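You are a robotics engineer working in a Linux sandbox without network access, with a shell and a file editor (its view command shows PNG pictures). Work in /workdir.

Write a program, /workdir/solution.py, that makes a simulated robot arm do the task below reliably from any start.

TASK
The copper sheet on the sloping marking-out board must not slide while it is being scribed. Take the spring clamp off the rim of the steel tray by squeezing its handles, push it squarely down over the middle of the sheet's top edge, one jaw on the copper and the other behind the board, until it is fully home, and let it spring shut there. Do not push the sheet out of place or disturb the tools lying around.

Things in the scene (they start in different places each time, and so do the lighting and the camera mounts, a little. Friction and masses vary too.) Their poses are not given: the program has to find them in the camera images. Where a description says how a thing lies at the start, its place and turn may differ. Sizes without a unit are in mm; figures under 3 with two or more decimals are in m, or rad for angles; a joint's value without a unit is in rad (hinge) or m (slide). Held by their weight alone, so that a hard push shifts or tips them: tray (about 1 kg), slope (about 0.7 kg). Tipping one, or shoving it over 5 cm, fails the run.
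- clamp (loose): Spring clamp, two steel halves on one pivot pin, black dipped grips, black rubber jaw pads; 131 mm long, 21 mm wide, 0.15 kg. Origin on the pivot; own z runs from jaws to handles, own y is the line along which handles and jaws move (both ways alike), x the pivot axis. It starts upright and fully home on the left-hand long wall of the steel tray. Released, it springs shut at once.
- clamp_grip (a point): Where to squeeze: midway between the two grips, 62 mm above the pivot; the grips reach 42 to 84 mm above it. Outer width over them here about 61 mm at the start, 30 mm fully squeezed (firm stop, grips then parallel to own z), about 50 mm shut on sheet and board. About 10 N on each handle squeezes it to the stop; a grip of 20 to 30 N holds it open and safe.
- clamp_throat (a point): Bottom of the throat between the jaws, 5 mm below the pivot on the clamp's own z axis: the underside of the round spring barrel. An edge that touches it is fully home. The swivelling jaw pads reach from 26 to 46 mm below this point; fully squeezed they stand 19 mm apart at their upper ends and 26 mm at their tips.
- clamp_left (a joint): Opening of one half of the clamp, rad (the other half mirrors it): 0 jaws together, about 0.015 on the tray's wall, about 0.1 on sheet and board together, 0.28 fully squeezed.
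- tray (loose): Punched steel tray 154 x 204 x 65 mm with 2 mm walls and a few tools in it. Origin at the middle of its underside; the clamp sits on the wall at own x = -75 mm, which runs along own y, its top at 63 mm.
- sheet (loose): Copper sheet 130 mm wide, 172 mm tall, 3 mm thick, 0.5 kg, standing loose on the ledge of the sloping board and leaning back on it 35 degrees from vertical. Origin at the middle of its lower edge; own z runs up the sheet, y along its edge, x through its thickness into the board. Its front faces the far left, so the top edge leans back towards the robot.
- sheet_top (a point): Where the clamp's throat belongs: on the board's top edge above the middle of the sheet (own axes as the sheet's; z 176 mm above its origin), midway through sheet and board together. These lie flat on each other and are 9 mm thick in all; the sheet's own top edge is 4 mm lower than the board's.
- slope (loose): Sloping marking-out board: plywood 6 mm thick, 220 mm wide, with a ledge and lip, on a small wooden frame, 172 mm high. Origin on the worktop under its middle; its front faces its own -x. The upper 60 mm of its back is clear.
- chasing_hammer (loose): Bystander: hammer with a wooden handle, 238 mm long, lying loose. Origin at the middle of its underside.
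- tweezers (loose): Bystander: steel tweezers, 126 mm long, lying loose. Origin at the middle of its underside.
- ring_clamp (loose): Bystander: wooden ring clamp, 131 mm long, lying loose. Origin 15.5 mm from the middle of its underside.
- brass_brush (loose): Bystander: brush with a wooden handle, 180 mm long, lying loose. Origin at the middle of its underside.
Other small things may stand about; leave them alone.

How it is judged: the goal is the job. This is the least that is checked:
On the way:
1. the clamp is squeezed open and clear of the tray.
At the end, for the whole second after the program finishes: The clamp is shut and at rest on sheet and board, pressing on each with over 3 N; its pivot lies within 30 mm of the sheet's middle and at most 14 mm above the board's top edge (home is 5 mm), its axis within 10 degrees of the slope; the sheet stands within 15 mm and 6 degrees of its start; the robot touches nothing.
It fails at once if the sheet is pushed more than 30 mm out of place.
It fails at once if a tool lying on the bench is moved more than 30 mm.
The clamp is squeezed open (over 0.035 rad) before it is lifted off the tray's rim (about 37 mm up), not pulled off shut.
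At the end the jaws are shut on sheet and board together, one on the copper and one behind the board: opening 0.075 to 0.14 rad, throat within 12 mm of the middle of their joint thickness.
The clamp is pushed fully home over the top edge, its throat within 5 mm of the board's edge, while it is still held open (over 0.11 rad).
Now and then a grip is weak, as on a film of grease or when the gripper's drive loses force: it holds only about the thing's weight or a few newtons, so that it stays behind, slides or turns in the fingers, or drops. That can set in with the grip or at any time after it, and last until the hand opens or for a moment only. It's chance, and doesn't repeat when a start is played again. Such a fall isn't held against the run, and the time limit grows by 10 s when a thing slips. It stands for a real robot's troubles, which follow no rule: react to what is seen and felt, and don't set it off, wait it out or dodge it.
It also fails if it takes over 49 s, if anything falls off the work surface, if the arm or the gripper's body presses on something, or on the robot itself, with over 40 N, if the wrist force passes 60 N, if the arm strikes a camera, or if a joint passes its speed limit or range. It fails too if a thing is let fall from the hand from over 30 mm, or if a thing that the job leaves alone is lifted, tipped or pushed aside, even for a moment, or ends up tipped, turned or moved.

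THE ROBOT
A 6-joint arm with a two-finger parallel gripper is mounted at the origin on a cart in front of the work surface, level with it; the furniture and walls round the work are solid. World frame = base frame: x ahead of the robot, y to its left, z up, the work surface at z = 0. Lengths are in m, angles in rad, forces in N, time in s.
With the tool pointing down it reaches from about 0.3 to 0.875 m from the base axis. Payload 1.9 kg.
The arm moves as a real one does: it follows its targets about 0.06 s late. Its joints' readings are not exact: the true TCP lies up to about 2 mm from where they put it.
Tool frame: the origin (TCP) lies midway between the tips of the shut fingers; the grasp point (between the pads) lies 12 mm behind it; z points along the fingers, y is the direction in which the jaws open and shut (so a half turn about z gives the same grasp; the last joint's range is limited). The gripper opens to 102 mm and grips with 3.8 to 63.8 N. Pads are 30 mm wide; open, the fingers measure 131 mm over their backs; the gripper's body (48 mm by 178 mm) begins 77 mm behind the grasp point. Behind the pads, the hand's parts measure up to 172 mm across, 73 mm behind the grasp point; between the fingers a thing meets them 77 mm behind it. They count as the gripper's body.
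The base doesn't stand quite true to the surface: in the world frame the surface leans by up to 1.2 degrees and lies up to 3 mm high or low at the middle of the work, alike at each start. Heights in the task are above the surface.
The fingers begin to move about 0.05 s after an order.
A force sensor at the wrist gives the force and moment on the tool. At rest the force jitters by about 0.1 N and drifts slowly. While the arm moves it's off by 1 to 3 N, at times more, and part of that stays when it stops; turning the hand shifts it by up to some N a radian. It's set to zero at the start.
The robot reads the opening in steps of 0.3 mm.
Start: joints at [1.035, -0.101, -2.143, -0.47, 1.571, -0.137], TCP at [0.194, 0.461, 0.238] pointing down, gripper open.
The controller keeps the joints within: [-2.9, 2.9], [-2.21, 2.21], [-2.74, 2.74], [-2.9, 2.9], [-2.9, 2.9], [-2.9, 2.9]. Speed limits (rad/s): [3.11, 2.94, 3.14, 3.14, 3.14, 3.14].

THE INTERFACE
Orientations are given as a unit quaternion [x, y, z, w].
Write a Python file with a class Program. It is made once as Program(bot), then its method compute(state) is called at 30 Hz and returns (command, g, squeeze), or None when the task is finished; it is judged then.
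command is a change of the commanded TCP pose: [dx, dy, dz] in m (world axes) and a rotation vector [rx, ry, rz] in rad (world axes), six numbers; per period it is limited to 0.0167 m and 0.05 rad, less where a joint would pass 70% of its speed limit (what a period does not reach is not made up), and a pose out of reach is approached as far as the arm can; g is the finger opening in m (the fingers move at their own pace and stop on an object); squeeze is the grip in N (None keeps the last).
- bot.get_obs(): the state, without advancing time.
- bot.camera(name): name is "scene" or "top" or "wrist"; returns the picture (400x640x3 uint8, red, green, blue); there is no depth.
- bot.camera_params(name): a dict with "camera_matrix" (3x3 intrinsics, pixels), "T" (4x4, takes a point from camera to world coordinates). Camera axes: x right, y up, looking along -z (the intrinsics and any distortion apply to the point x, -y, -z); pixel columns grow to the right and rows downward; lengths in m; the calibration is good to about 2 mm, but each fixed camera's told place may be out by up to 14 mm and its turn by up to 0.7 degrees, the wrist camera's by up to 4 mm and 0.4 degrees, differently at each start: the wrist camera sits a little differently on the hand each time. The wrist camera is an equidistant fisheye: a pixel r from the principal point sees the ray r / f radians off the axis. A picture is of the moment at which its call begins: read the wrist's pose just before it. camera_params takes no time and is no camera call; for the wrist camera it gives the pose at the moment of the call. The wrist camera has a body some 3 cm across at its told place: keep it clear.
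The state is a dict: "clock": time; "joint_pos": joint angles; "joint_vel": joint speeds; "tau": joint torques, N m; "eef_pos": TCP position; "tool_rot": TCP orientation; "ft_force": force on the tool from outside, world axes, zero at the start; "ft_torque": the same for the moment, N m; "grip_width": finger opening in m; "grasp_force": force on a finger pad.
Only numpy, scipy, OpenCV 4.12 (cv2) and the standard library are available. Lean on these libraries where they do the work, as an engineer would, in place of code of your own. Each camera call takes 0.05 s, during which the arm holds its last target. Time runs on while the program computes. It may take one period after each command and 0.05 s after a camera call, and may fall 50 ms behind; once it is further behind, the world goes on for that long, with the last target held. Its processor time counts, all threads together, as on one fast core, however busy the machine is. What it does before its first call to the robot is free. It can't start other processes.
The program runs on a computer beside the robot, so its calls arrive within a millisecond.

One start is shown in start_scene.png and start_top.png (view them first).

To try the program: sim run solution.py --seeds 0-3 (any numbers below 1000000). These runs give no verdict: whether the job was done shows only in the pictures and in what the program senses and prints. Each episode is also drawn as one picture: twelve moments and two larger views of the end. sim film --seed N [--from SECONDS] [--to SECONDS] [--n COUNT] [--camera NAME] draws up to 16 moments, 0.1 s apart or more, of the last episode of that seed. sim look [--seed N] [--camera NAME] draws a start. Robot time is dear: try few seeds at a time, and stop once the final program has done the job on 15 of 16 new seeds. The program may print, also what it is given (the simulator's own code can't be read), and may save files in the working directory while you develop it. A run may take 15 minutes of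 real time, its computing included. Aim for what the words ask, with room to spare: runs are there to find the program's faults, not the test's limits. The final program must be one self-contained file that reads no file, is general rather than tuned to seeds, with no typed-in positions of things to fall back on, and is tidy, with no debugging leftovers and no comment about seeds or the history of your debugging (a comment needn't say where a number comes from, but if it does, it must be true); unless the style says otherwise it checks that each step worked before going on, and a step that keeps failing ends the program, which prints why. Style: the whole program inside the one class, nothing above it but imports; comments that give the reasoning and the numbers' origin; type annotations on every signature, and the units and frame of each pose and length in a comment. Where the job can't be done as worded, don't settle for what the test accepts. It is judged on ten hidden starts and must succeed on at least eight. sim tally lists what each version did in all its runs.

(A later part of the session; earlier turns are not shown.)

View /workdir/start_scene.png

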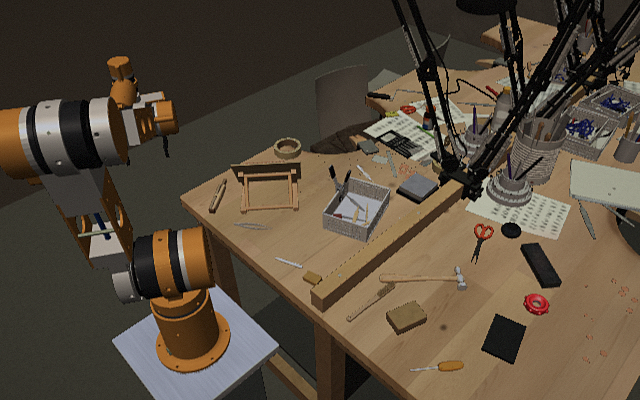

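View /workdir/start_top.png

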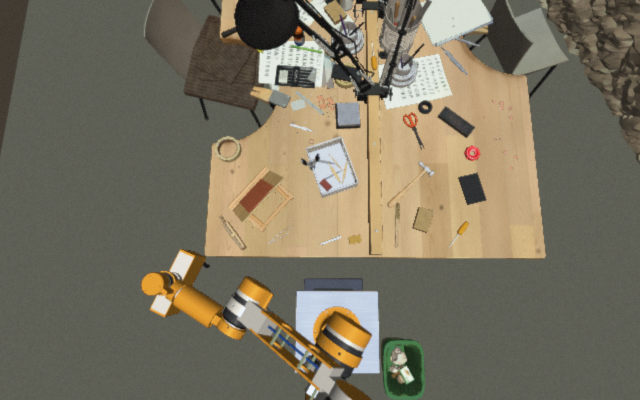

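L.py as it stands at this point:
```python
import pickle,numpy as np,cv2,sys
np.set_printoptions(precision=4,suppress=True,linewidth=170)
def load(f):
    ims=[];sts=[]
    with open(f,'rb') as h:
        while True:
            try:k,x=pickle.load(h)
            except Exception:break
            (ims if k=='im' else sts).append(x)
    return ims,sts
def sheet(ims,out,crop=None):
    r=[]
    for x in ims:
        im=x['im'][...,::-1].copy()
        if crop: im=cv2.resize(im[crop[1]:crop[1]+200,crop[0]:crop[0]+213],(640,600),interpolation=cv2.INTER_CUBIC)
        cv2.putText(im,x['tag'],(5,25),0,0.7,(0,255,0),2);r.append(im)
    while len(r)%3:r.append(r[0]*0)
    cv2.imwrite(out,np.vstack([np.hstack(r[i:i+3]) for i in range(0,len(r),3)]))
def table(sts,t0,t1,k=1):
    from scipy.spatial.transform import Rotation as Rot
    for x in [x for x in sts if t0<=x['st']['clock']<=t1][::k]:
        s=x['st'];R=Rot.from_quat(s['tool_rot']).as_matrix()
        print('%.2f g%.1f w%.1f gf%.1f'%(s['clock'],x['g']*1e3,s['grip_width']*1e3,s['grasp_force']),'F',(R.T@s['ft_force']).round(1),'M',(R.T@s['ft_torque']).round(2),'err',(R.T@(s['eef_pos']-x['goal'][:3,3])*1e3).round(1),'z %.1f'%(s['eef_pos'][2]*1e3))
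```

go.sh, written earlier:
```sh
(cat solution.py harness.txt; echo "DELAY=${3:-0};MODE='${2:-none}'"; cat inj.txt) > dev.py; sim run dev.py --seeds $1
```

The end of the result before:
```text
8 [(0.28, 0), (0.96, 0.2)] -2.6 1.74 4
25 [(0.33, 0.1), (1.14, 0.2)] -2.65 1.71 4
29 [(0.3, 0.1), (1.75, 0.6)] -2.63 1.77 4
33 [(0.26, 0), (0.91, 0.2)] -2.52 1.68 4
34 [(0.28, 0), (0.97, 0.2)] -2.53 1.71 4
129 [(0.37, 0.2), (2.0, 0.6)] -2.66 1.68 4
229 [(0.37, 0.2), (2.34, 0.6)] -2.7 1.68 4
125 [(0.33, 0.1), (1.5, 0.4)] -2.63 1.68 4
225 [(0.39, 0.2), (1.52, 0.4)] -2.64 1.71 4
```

```bash
cd /workdir; bash go.sh 29; bash go.sh 7 drop 0.1; bash go.sh 8 drop 4.6; bash go.sh 9 drop 2.0
```

```text
seed 29: ran (19.27 s)
  peaks (forces smoothed over 0.04 s; joint_speed as a share of its limit): {'wrist_N': 5.98, 'joint_speed': 0.51}
  printed:
    /workdir/d/r_21974806.pkl
      3.3 choose 5 cost 0.34 pen 0.1
      6.5 choose 28 cost 1.79 pen 0.6
      17.9 fit red [0.3965 0.307  0.1681] [-0.57  0.01  0.82] 0.64
      17.9 fit dark [0.3924 0.3053 0.1712] [-0.05  0.55  0.83] 0.97
    At 17.9 s the clamp is 1.4 mm off the edge, -3.4 mm from the middle, 1.3 mm across and 5.6 degrees askew
seed 29 drawn, picture: /workdir/pics/film_17_29.png
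1 run
seed 7: ran (37.7 s, 1.37 s of it while the program computed)
  peaks (forces smoothed over 0.04 s; joint_speed as a share of its limit): {'wrist_N': 3.24, 'joint_speed': 0.51}
  printed:
    /workdir/d/r_21979380.pkl
      3.4 choose 5 cost 0.23 pen 0
      7.0 choose 28 cost 1.26 pen 0
    At 10.9 s: the clamp slipped out while it was lifted
      11.2 choose 2 cost 0.26 pen 0
      13.8 fit dark [0.6405 0.2804 0.0282] [-0.95 -0.01 -0.31] 0.96
      13.8 choose 16 cost inf pen 0.8
      rest [0.438  0.0786 0.0098] [-0.6325  0.7743 -0.0185]
      13.8 choose 36 cost 1.45 pen 0.125
    At 18.8 s: the fallen clamp was not picked up
      19.2 choose 2 cost 0.25 pen 0
      22.1 fit dark [0.6402 0.2759 0.0098] [ 0.99 -0.09  0.06] 0.92
      22.1 choose 16 cost inf pen 0.8
      rest [0.438  0.0786 0.0098] [-0.6325  0.7743 -0.0185]
      22.1 choose 42 cost 1.50 pen 0.0
      31.7 choose 2 cost 0.20 pen 0
      33.4 fit dark [0.2058 0.0383 0.0801] [ 0.17 -0.99 -0.  ] 0.07
      33.4 fit dark [0.2019 0.0663 0.1011] [-0.16 -0.98 -0.15] 0.13
      33.4 fit dark [0.2053 0.035  0.059 ] [ 0.01 -1.   -0.02] 0.0
    At 33.4 s: the clamp is not seen near where it was lost
      34.1 choose 2 cost 0.26 pen 0
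      35.9 fit dark [0.2029 0.0566 0.0941] [-0.02  1.    0.02] 0.1
      35.9 fit dark [0.2013 0.0409 0.071 ] [-0.07  1.    0.06] 0.04
      35.9 fit dark [0.2327 0.0588 0.1263] [-0.13 -0.99  0.1 ] 0.13
    At 35.9 s: the clamp is not seen near where it was lost
    Stopped at 35.9 s: the clamp is still not home after four tries
seed 7 drawn, picture: /workdir/pics/film_18_7.png
1 run
seed 8: ran (25.72 s, 1.47 s of it while the program computed)
  peaks (forces smoothed over 0.04 s; joint_speed as a share of its limit): {'wrist_N': 12.14, 'joint_speed': 0.47}
  printed:
    /workdir/d/r_21988688.pkl
      3.6 choose 5 cost 0.29 pen 0
      6.3 choose 28 cost 0.95 pen 0.2
    At 13.9 s: the clamp sprang shut while it was pushed on
      rest [0.5595 0.4473 0.0021] [-0.88    0.4747 -0.0149]
      13.9 choose 2 cost 1.03 pen 0
      17.5 choose 2 cost 0.14 pen 0
      19.3 fit dark [0.804  0.4693 0.0415] [0.85 0.44 0.3 ] 0.21
      19.3 fit dark [0.8266 0.4793 0.0818] [ 0.65 -0.7   0.29] 0.19
      19.3 fit dark [0.8177 0.543  0.1831] [ 0.85  0.01 -0.52] 0.3
    At 19.3 s: the clamp is not seen near where it was lost
      19.3 choose 2 cost 0.20 pen 0
      21.6 fit dark [0.7538 0.5292 0.2095] [ 0.26  0.29 -0.92] 0.3
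      21.6 fit dark [0.8487 0.514  0.0676] [ 0.25 -0.09 -0.96] 0.37
      21.6 fit dark [0.7763 0.5157 0.0591] [-0.34 -0.09  0.94] 0.2
    At 21.6 s: the clamp is not seen near where it was lost
      21.6 choose 2 cost 0.20 pen 0
      23.9 fit dark [0.7768 0.5255 0.2091] [ 0.1  -0.08 -0.99] 0.31
      23.9 fit dark [0.8498 0.4862 0.05  ] [ 0.97 -0.12 -0.2 ] 0.24
      23.9 fit dark [0.7945 0.5094 0.0566] [-0.69 -0.53  0.49] 0.27
    At 23.9 s: the clamp is not seen near where it was lost
    Stopped at 23.9 s: the clamp is still not home after four tries
seed 8 drawn, picture: /workdir/pics/film_19_8.png
1 run
seed 9: ran (21.37 s, 1.08 s of it while the program computed)
  peaks (forces smoothed over 0.04 s; joint_speed as a share of its limit): {'wrist_N': 3.2, 'joint_speed': 0.52}
  printed:
    /workdir/d/r_21996606.pkl
      3.9 choose 5 cost 0.27 pen 0
      7.0 choose 28 cost 0.63 pen 0
    At 12.8 s: the clamp slipped out on the way to the board
      13.1 choose 2 cost 0.34 pen 0
      15.2 fit dark [0.5286 0.0376 0.1501] [ 0.55 -0.84  0.02] 0.18
      15.2 fit dark [0.5467 0.0349 0.1188] [-0.96  0.08 -0.26] 0.18
      15.2 fit dark [0.5183 0.0517 0.1762] [ 0.74 -0.21 -0.64] 0.46
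    At 15.2 s: the clamp is not seen near where it was lost
      15.2 choose 2 cost 0.19 pen 0
      17.4 fit dark [0.556  0.0553 0.1539] [-0.29  0.75 -0.59] 0.35
      17.4 fit dark [0.5133 0.0289 0.1355] [-0.86  0.39 -0.33] 0.28
      17.4 fit dark [0.5216 0.091  0.2004] [-0.15  0.03 -0.99] 0.54
    At 17.4 s: the clamp is not seen near where it was lost
      17.4 choose 2 cost 0.19 pen 0
      19.7 fit dark [0.5525 0.0567 0.154 ] [-0.59  0.77  0.26] 0.27
      19.7 fit dark [0.5158 0.0349 0.1447] [-0.79  0.56 -0.26] 0.24
      19.7 fit dark [0.5256 0.1063 0.1938] [ 0.03 -0.13 -0.99] 0.4
    At 19.7 s: the clamp is not seen near where it was lost
    Stopped at 19.7 s: the clamp is still not home after four tries
seed 9 drawn, picture: /workdir/pics/film_20_9.png
1 run
```

```bash
cd /workdir; python3 -c "
from L import *
i,s=load('d/r_21979380.pkl');sheet(i[6:18],'m.png')
i2,s2=load('d/r_21988688.pkl');i3,s3=load('d/r_21996606.pkl');sheet(i2[6:9]+i3[6:9]+load('d/r_21974806.pkl')[0][-3:],'m2.png')
table(s,15.5,19,3);print();table(s,24,31.5,4);print();table(s2,13,17.5,3)"
```

View /workdir/m.png

View /workdir/m2.png

```text
15.52 g50.0 w50.2 gf0.0 F [-0.1  1.2  0.1] M [-0.   -0.06  0.02] err [ 4.1  2.5 -0.5] z 192.9
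15.62 g50.0 w50.2 gf0.0 F [1.  0.7 1.2] M [ 0.   -0.08  0.02] err [0.4 0.2 0.5] z 190.8
15.72 g50.0 w50.2 gf0.0 F [1.  0.3 0.1] M [-0.03 -0.01  0.01] err [-0.4 -0.2 -4.4] z 190.4
15.82 g50.0 w50.2 gf0.0 F [ 0.7  0.2 -0.7] M [-0.02 -0.02  0.01] err [ -0.9  -0.6 -12.9] z 188.3
15.92 g50.0 w50.2 gf0.0 F [ 0.5  0.4 -0.4] M [-0.01 -0.03  0.  ] err [ -1.1  -0.2 -17.2] z 177.9
16.02 g50.0 w50.2 gf0.0 F [ 2.   2.8 -1.3] M [-0.03 -0.03  0.01] err [ -1.    0.8 -18.1] z 161.4
16.12 g50.0 w50.2 gf0.0 F [ 0.4  1.2 -1. ] M [-0.03 -0.03  0.01] err [ -1.    1.2 -18.9] z 143.2
16.22 g50.0 w50.2 gf0.0 F [1.4 0.5 1.4] M [-0.02 -0.03  0.01] err [ -0.9   1.2 -19. ] z 123.8
16.32 g50.0 w50.2 gf0.0 F [1.3 1.3 1.1] M [-0.02 -0.02  0.01] err [ -0.8   1.3 -17.8] z 104.0
16.42 g50.0 w50.2 gf0.0 F [0.8 0.1 0.1] M [-0.02 -0.03  0.01] err [ -0.6   1.4 -15.4] z 85.0
16.52 g50.0 w50.2 gf0.0 F [ 0.6 -0.1 -1.2] M [-0.01 -0.03  0.01] err [ -0.4   1.6 -11.9] z 68.1
16.62 g50.0 w50.2 gf0.0 F [0.3 0.  1.6] M [-0.02 -0.03  0.  ] err [-0.3  1.6 -7.3] z 54.6
16.72 g50.0 w50.2 gf0.0 F [0.2 0.3 0.4] M [-0.03 -0.03  0.01] err [-0.2  1.2 -1.9] z 46.1
16.82 g50.0 w50.2 gf0.0 F [0.6 0.3 0.3] M [-0.02 -0.02  0.01] err [-0.2  0.8 -1.2] z 43.5
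16.92 g50.0 w50.2 gf0.0 F [ 1.   1.  -0.5] M [-0.02 -0.03  0.02] err [-1.  -0.2 -6.4] z 44.1
17.02 g50.0 w50.2 gf0.0 F [ 0.8  0.1 -0.9] M [-0.01 -0.04  0.01] err [-1.5 -0.7 -8.5] z 40.7
17.12 g50.0 w50.2 gf0.0 F [ 0.4  0.6 -0.3] M [-0.03 -0.02  0.02] err [-0.7 -0.1 -6.1] z 33.3
17.22 g50.0 w50.2 gf0.0 F [ 0.9 -0.3 -0.4] M [-0.02 -0.03  0.02] err [-0.1  0.3 -2.4] z 26.8
17.32 g50.0 w50.2 gf0.0 F [0.8 0.1 0.1] M [-0.02 -0.03  0.01] err [0.  0.4 0.5] z 23.7
17.42 g0.0 w50.2 gf0.0 F [ 1.1  0.4 -0.1] M [-0.02 -0.03  0.01] err [-0.1  0.3  0.4] z 23.8
17.52 g0.0 w35.6 gf0.0 F [0.9 0.6 0.5] M [-0.02 -0.03  0.01] err [-0.2  0.2 -0.2] z 24.4
17.62 g0.0 w9.0 gf0.0 F [ 0.7  0.5 -0.1] M [-0.02 -0.03  0.01] err [-0.3  0.1 -0.6] z 24.7
17.72 g0.0 w1.0 gf0.0 F [0.7 0.5 0. ] M [-0.01 -0.03  0.01] err [-0.3  0.  -0.6] z 24.8
17.82 g0.0 w0.3 gf0.0 F [0.8 0.5 0.1] M [-0.02 -0.03  0.01] err [-0.5  0.   1.8] z 24.8
17.92 g0.0 w0.3 gf0.0 F [-0.3  0.3  1.2] M [-0.02 -0.04  0.01] err [-0.8  0.1 11.4] z 26.8
18.02 g0.0 w0.3 gf0.0 F [ 0.7 -1.3 -1. ] M [-0.01 -0.04  0.02] err [-0.6  0.3 19.8] z 37.9
18.12 g0.0 w0.3 gf0.0 F [0.8 1.1 1.1] M [-0.03 -0.04  0.02] err [-0.6 -0.1 23.7] z 58.9
18.22 g0.0 w0.3 gf0.0 F [ 0.7 -1.8 -1.1] M [-0.02 -0.03  0.02] err [-0.7 -0.8 25.3] z 85.6
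18.32 g0.0 w0.3 gf0.0 F [2.1 1.7 0.6] M [-0.02 -0.03  0.01] err [-1.  -1.1 25. ] z 115.1
18.42 g0.0 w0.3 gf0.0 F [ 0.4  1.4 -0.5] M [-0.03 -0.03  0.01] err [-1.1 -1.3 22.9] z 145.4
18.52 g0.0 w0.3 gf0.0 F [ 0.4 -0.6 -1.7] M [-0.03 -0.03  0.  ] err [-1.1 -1.4 19. ] z 174.2
18.62 g0.0 w0.3 gf0.0 F [ 0.1 -0.6  1. ] M [-0.03 -0.02  0.02] err [-0.9 -1.5 13.2] z 199.4
18.72 g0.0 w0.3 gf0.0 F [ 1.3  1.3 -0.7] M [-0.02 -0.02  0.01] err [-0.7 -1.6  5.6] z 218.7
18.82 g81.0 w0.3 gf0.0 F [ 0.3 -0.1 -2.2] M [-0.02 -0.01  0.01] err [-0.4 -1.6 -3.1] z 229.8
18.92 g81.0 w6.9 gf0.0 F [ 0.6  1.2 -0.8] M [-0.03 -0.02  0.01] err [-0.2 -1.1 -3.7] z 230.4

24.00 g50.0 w50.2 gf0.0 F [ 0.2  0.6 -0.4] M [0.05 0.07 0.02] err [ -2.   -0.2 -11.8] z 189.3
24.13 g50.0 w50.2 gf0.0 F [ 2.2 -0.8 -0.1] M [0.07 0.09 0.01] err [ -0.9  -0.7 -16. ] z 174.4
24.27 g50.0 w50.2 gf0.0 F [-0.8 -0.1 -1.5] M [0.06 0.09 0.  ] err [ -0.2  -0.6 -17.4] z 152.2
24.40 g50.0 w50.2 gf0.0 F [ 1.1  0.7 -1. ] M [0.07 0.09 0.01] err [ -0.1  -0.4 -18.5] z 127.3
24.53 g50.0 w50.2 gf0.0 F [ 1.6 -0.6 -0.7] M [0.07 0.08 0.02] err [  0.1  -0.3 -17.8] z 100.8
24.67 g50.0 w50.2 gf0.0 F [ 2.3  1.1 -0.2] M [0.08 0.08 0.01] err [  0.3  -0.1 -15.4] z 74.8
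24.80 g50.0 w50.2 gf0.0 F [ 0.9  0.9 -0.6] M [0.07 0.09 0.01] err [  0.5   0.1 -11.3] z 51.9
24.93 g50.0 w50.2 gf0.0 F [0.2 0.4 1.3] M [0.07 0.08 0.01] err [ 0.7  0.3 -5.8] z 34.5
25.07 g50.0 w50.2 gf0.0 F [1.9 0.6 1. ] M [0.06 0.09 0.02] err [0.8 0.7 0.3] z 25.2
25.20 g50.0 w50.2 gf0.0 F [ 0.8  0.6 -0.4] M [0.06 0.09 0.01] err [-0.3  0.1 -4.2] z 25.4
25.33 g50.0 w50.2 gf0.0 F [-0.4  0.9  0.2] M [0.07 0.09 0.01] err [-1.5 -0.6 -8.2] z 22.2
25.47 g50.0 w50.2 gf0.0 F [ 1.  -0.5  0.2] M [0.07 0.1  0.01] err [-0.4  0.1 -4.6] z 12.3
25.60 g50.0 w50.2 gf0.0 F [1.  0.2 0.1] M [0.07 0.09 0.01] err [0.1 0.5 0.1] z 5.8
25.73 g0.0 w50.2 gf0.0 F [ 1.2  0.1 -0.2] M [0.06 0.08 0.02] err [-0.2  0.3  0.4] z 5.5
25.87 g0.0 w27.0 gf0.0 F [0.8 0.6 0.1] M [0.06 0.08 0.01] err [-0.6  0.1 -0.6] z 6.5
26.00 g0.0 w23.9 gf29.7 F [1.  0.3 1.2] M [0.1  0.11 0.01] err [-0.7  0.1 -0.7] z 6.6
26.13 g0.0 w23.9 gf29.7 F [1.  0.3 1.3] M [0.09 0.11 0.02] err [-0.5 -0.1  1.4] z 6.7
26.27 g0.0 w23.9 gf29.6 F [1.6 0.8 3.2] M [0.11 0.15 0.02] err [ 0.9 -1.  13.5] z 10.5
26.40 g0.0 w23.9 gf29.6 F [0.8 1.8 1.2] M [0.1  0.14 0.01] err [ 1.6 -1.9 20.8] z 31.1
26.53 g0.0 w23.9 gf29.6 F [ 2.  -1.3  2.8] M [0.1  0.14 0.02] err [ 1.6 -2.5 23.8] z 63.4
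26.67 g0.0 w23.9 gf29.6 F [ 2.4 -1.2 -1.6] M [0.1  0.14 0.02] err [ 1.7 -2.5 24.8] z 101.1
26.80 g0.0 w23.9 gf29.6 F [0.9 4.  1.8] M [0.09 0.14 0.01] err [ 1.2 -2.5 22.4] z 141.1
26.93 g0.0 w23.9 gf29.6 F [ 1.9 -0.8  2.1] M [0.08 0.14 0.01] err [ 0.7 -2.1 17.3] z 178.4
27.07 g0.0 w23.9 gf29.6 F [ 1.7 -0.3  0.4] M [0.08 0.14 0.02] err [-0.1 -1.5  9.6] z 208.7
27.20 g0.0 w23.9 gf29.6 F [ 1.5 -0.1  0.9] M [0.08 0.13 0.01] err [-1.1 -0.6 -0.8] z 227.6
27.33 g0.0 w23.9 gf29.6 F [ 0.2 -0.2  0.4] M [0.14 0.03 0.02] err [-7.3 -1.5 -2.9] z 230.1
27.47 g0.0 w23.9 gf29.6 F [0.3 1.  2.5] M [0.11 0.07 0.01] err [-14.1  -2.5   3.5] z 224.1
27.60 g0.0 w23.9 gf29.6 F [ 1.6 -0.2  1.7] M [0.11 0.07 0.02] err [-19.3  -6.2   3.1] z 224.7
27.73 g0.0 w23.9 gf29.6 F [0.2 1.4 1.4] M [0.08 0.09 0.02] err [-21.9 -10.9   2. ] z 226.0
27.87 g0.0 w23.9 gf29.6 F [ 0.3 -0.3  0. ] M [0.05 0.1  0.01] err [-21.6 -15.6   1.4] z 226.6
28.00 g0.0 w23.9 gf29.6 F [1.2 0.4 2.4] M [0.02 0.09 0.02] err [-18.9 -19.3   0.8] z 227.4
28.13 g0.0 w23.9 gf29.6 F [-0.2  2.6  3.3] M [-0.01  0.09  0.01] err [-14.6 -20.9   0.3] z 228.0
28.27 g0.0 w23.9 gf29.6 F [-3.3 -0.7  0.1] M [-0.04  0.08  0.01] err [ -9.8 -19.9  -0.1] z 228.6
28.40 g0.0 w23.9 gf29.6 F [-0.3  2.3  0.4] M [-0.07  0.05  0.01] err [ -5.6 -16.   -0.4] z 229.3
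28.53 g0.0 w23.9 gf29.6 F [-0.1  2.8  1.4] M [-0.11  0.03 -0.  ] err [-2.6 -9.6 -0.9] z 230.0
28.67 g0.0 w23.9 gf29.6 F [-0.5  2.8  2.5] M [-0.11  0.02 -0.  ] err [-0.8 -1.5 -2.3] z 230.9
28.80 g0.0 w23.9 gf29.6 F [ 0.4 -0.2  0.2] M [-0.03  0.02  0.01] err [  0.2  -1.1 -13.9] z 229.0
28.93 g0.0 w23.9 gf29.6 F [1.4 0.9 1.2] M [-0.03  0.02  0.01] err [  0.3  -1.7 -22.6] z 210.4
29.07 g0.0 w23.9 gf29.6 F [ 0.7  0.  -0.1] M [-0.03  0.02  0.01] err [ -0.4  -1.6 -27.3] z 179.2
29.20 g0.0 w23.9 gf29.6 F [-2.1  0.2  1.7] M [-0.03  0.02  0.02] err [ -0.6  -1.4 -28.5] z 141.3
29.33 g0.0 w23.9 gf29.6 F [0.  0.9 0.7] M [-0.02  0.03  0.01] err [ -1.   -0.8 -25.5] z 101.1
29.47 g0.0 w23.9 gf29.6 F [ 0.1 -1.  -0.1] M [-0.01  0.04  0.01] err [ -1.7   0.2 -18.2] z 63.9
29.60 g0.0 w23.9 gf29.6 F [0.7 1.9 0.8] M [-0.    0.05  0.01] err [-2.8  1.5 -6.9] z 35.1
29.73 g0.0 w23.9 gf29.6 F [0.3 1.1 3.1] M [-0.03  0.02  0.01] err [-3.8  2.9  4.8] z 20.7
29.87 g0.0 w23.9 gf29.6 F [0.2 0.9 2.3] M [-0.01  0.04  0.01] err [-1.1 -0.1 -1.9] z 24.7
30.00 g0.0 w23.9 gf29.6 F [0.4 0.3 0.7] M [-0.02  0.03  0.01] err [ 0.7 -2.1 -6.7] z 25.1
30.13 g0.0 w23.9 gf29.6 F [-0.   1.4  2.2] M [-0.03  0.02  0.01] err [ 0.1 -1.  -5.3] z 18.4
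30.27 g50.0 w23.9 gf29.6 F [ 1.6 -0.3 -1.9] M [ 0.03 -0.03  0.02] err [-0.   0.   1.4] z 12.2
30.40 g50.0 w38.1 gf0.0 F [ 0.   0.7 -0.4] M [0.01 0.01 0.01] err [ 0.6 -0.4 -0.4] z 14.0
30.53 g50.0 w49.1 gf0.0 F [0.8 0.7 0.2] M [0.01 0.01 0.01] err [ 0.9 -1.   5.8] z 15.7
30.67 g50.0 w49.8 gf0.0 F [ 0.5 -0.1  1.9] M [-0.04 -0.03  0.01] err [-1.5  1.8 20.6] z 24.3
30.80 g50.0 w50.2 gf0.0 F [ 1.2  1.  -0.6] M [-0.01 -0.    0.01] err [ 0.4 -0.6  9.6] z 53.1
30.93 g50.0 w50.2 gf0.0 F [ 1.2  0.3 -1.6] M [0.03 0.02 0.01] err [ 2.  -3.  -0.4] z 70.7
31.07 g50.0 w50.2 gf0.0 F [1.5 0.7 2.6] M [-0.04 -0.02  0.01] err [-2.1  2.4 23.2] z 72.1
31.20 g50.0 w50.2 gf0.0 F [-0.3  1.5  1.5] M [-0.02  0.    0.01] err [-1.9  2.2 30.5] z 101.1
31.33 g50.0 w50.2 gf0.0 F [0.2 0.9 0.2] M [-0.03 -0.    0.01] err [-0.7  0.5 27.7] z 143.2
31.47 g50.0 w50.2 gf0.0 F [ 0.6 -0.5 -0. ] M [-0.03 -0.01  0.02] err [-0.2 -0.2 21.1] z 184.1

13.01 g23.0 w29.1 gf30.0 F [0.  0.4 1.7] M [-0.71  0.19  0.02] err [-0.3 -0.7 -1.5] z 222.8
13.11 g23.0 w29.1 gf30.0 F [-0.3 -0.1  2. ] M [-0.71  0.19  0.02] err [-0.3 -0.8 -1.3] z 221.6
13.21 g23.0 w29.1 gf30.0 F [-0.7  0.4  2.1] M [-0.71  0.19  0.02] err [-0.2 -0.9 -1.2] z 220.7
13.31 g23.0 w29.1 gf30.0 F [-0.5 -0.6  1.9] M [-0.71  0.18  0.02] err [-0.2 -0.9 -1.3] z 220.0
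13.41 g23.0 w29.1 gf30.0 F [-0.5  0.1  1.4] M [-0.71  0.19  0.02] err [-0.2 -0.9 -1.4] z 219.2
13.51 g23.0 w30.1 gf8.7 F [0.1 0.1 1.6] M [-0.71  0.17  0.01] err [-0.2 -0.9 -1.3] z 218.3
13.61 g23.0 w52.2 gf5.1 F [-0.2 -0.4  1.8] M [-0.71  0.19  0.02] err [-0.1 -0.8 -0.3] z 217.4
13.71 g23.0 w81.0 gf0.0 F [-0.7 -1.   0.6] M [-0.5   0.14  0.01] err [-0.  -0.8 -0.1] z 217.2
13.81 g23.0 w97.6 gf0.0 F [-0.6 -1.3  0.6] M [-0.51  0.15  0.01] err [-0.  -0.8 -0.2] z 217.3
13.91 g23.0 w93.1 gf0.0 F [-0.7 -1.3  0.6] M [-0.51  0.15  0.01] err [-0.  -0.9 -0.3] z 217.4
14.06 g23.0 w52.9 gf6.0 F [-0.6 -1.   1.6] M [-0.6   0.22  0.02] err [ 0.7 -1.   3.8] z 217.7
14.16 g23.0 w29.1 gf31.4 F [-1.   0.7  3.1] M [-0.67  0.12  0.03] err [ 0.7  0.8 10.1] z 218.7
14.26 g23.0 w29.1 gf30.0 F [-0.  -0.1  1.9] M [-0.74  0.17  0.03] err [0.  0.4 7.3] z 226.6
14.36 g23.0 w29.1 gf30.0 F [-1.3 -1.4  1.5] M [-0.71  0.15  0.02] err [-0.9 -0.7 -1.6] z 235.3
14.46 g23.0 w29.1 gf30.0 F [-0.6 -0.   1.4] M [-0.75  0.17  0.02] err [-1.9  3.4 -4.7] z 236.7
14.56 g23.0 w29.1 gf30.0 F [-1.8 -0.2  2.1] M [-0.78  0.17  0.02] err [-3.   9.6 -3.9] z 234.5
14.66 g23.0 w29.1 gf30.0 F [-2.   4.2  1. ] M [-1.68 -0.06  0.08] err [-4.2 14.3 -3. ] z 234.1
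14.76 g23.0 w29.1 gf30.0 F [-0.1  3.   4.6] M [-1.64  0.15  0.06] err [-5.3 17.1 -2.9] z 236.0
14.86 g23.0 w29.1 gf30.0 F [-1.6  5.   3.9] M [-1.55  0.06  0.06] err [-6.2 19.2 -2.6] z 238.7
14.96 g23.0 w29.1 gf30.0 F [-0.8  1.8  2.4] M [-1.41  0.09  0.05] err [-6.8 20.7 -2. ] z 241.7
15.06 g23.0 w29.1 gf30.0 F [-1.9  2.1  2.8] M [-1.29  0.09  0.05] err [-7.2 21.6 -1. ] z 245.1
15.16 g23.0 w29.1 gf30.0 F [-0.4  1.9  5.4] M [-1.16  0.09  0.04] err [-7.3 21.9  0.1] z 248.7
15.26 g23.0 w29.1 gf30.0 F [-0.5  0.9  3.1] M [-0.99  0.02  0.04] err [-7.2 21.3  1.1] z 252.5
15.36 g23.0 w29.1 gf30.1 F [-3.5  3.3  1.8] M [-2.05 -0.45  0.1 ] err [-6.9 20.6  2.4] z 255.9
15.46 g23.0 w29.1 gf30.0 F [-3.   3.2  1.6] M [-1.37 -0.36  0.07] err [-6.6 19.1  3.8] z 258.9
15.56 g23.0 w29.1 gf30.0 F [0.2 0.1 2.6] M [-1.01  0.28  0.03] err [-5.8 16.6  4.6] z 262.0
15.66 g23.0 w29.1 gf30.0 F [ 0.4 -3.3  0.8] M [-0.04  0.02  0.01] err [-5.1 12.7  4.4] z 265.5
15.76 g23.0 w29.1 gf30.0 F [1.7 1.9 3.4] M [-0.86 -0.02  0.04] err [-3.9  9.4  4.7] z 267.6
15.86 g23.0 w29.1 gf30.0 F [-0.1  0.7  1.4] M [-0.49 -0.01  0.03] err [-2.9  5.2  5. ] z 268.8
15.96 g23.0 w29.1 gf30.0 F [-0.8  0.8  0.1] M [-0.68 -0.11  0.04] err [-1.6  0.3  4.6] z 269.7
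16.06 g23.0 w29.1 gf30.0 F [-1.1 -0.4 -0.1] M [-0.41 -0.1   0.03] err [-1.  -2.  -0.3] z 270.1
16.16 g23.0 w29.1 gf30.1 F [ -2.8   1.3 -10.3] M [-1.14 -0.56  0.08] err [0. 0. 0.] z 269.2
16.26 g23.0 w29.1 gf30.0 F [-0.9  0.2  2.2] M [-0.5   0.03  0.02] err [-0.4  0.2 -0.3] z 266.9
16.36 g23.0 w29.1 gf30.0 F [-0.7  0.1 -0.4] M [-0.56 -0.01  0.03] err [ 0.6 -0.4 -3.3] z 267.4
16.46 g23.0 w29.1 gf30.0 F [-0.6  0.5 -2.1] M [-0.87  0.29  0.03] err [ 2.  -0.6 -6.9] z 265.8
16.56 g23.0 w29.1 gf30.0 F [ 1.8  2.6 -3.3] M [-0.92  0.84  0.01] err [ 3.2 -0.7 -9.6] z 261.1
16.66 g23.0 w29.1 gf30.0 F [ -1.7   1.9 -11.8] M [-0.83  0.35 -0.14] err [0. 0. 0.] z 252.8
16.76 g23.0 w29.1 gf30.0 F [-0.9 -0.6  1.7] M [-0.26 -0.01 -0.06] err [-0.1  0.2 -0.4] z 250.2
16.86 g23.0 w29.1 gf30.0 F [-1.5  2.2 -4.1] M [-1.03 -0.1  -0.04] err [ 0.5 -0.4 -2. ] z 250.0
16.96 g23.0 w29.1 gf30.0 F [-1.2  2.1 -7.7] M [-1.17  0.07 -0.05] err [ 1.9 -1.1 -5.1] z 249.3
17.06 g23.0 w29.1 gf30.0 F [ 0.4 -3.7 -4.2] M [ 0.61  0.39 -0.11] err [ 2.8 -1.4 -7. ] z 245.6
17.16 g23.0 w29.1 gf30.0 F [ -0.9  -1.3 -16.9] M [-0.04  0.48 -0.22] err [-0.6 -0.4  0.9] z 241.7
17.26 g81.0 w29.1 gf30.0 F [-0.8  0.  -2.9] M [-0.33  0.11 -0.14] err [-0.2 -0.1 -0.5] z 242.0
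17.36 g81.0 w43.3 gf1.4 F [-0.7  0.7  0.4] M [-0.52  0.06 -0.03] err [-0.6 -0.2  0.2] z 241.4
17.46 g81.0 w70.6 gf0.9 F [-0.   0.3  1.5] M [-0.25  0.16 -0.04] err [-0.7 -0.   0.7] z 240.8
```

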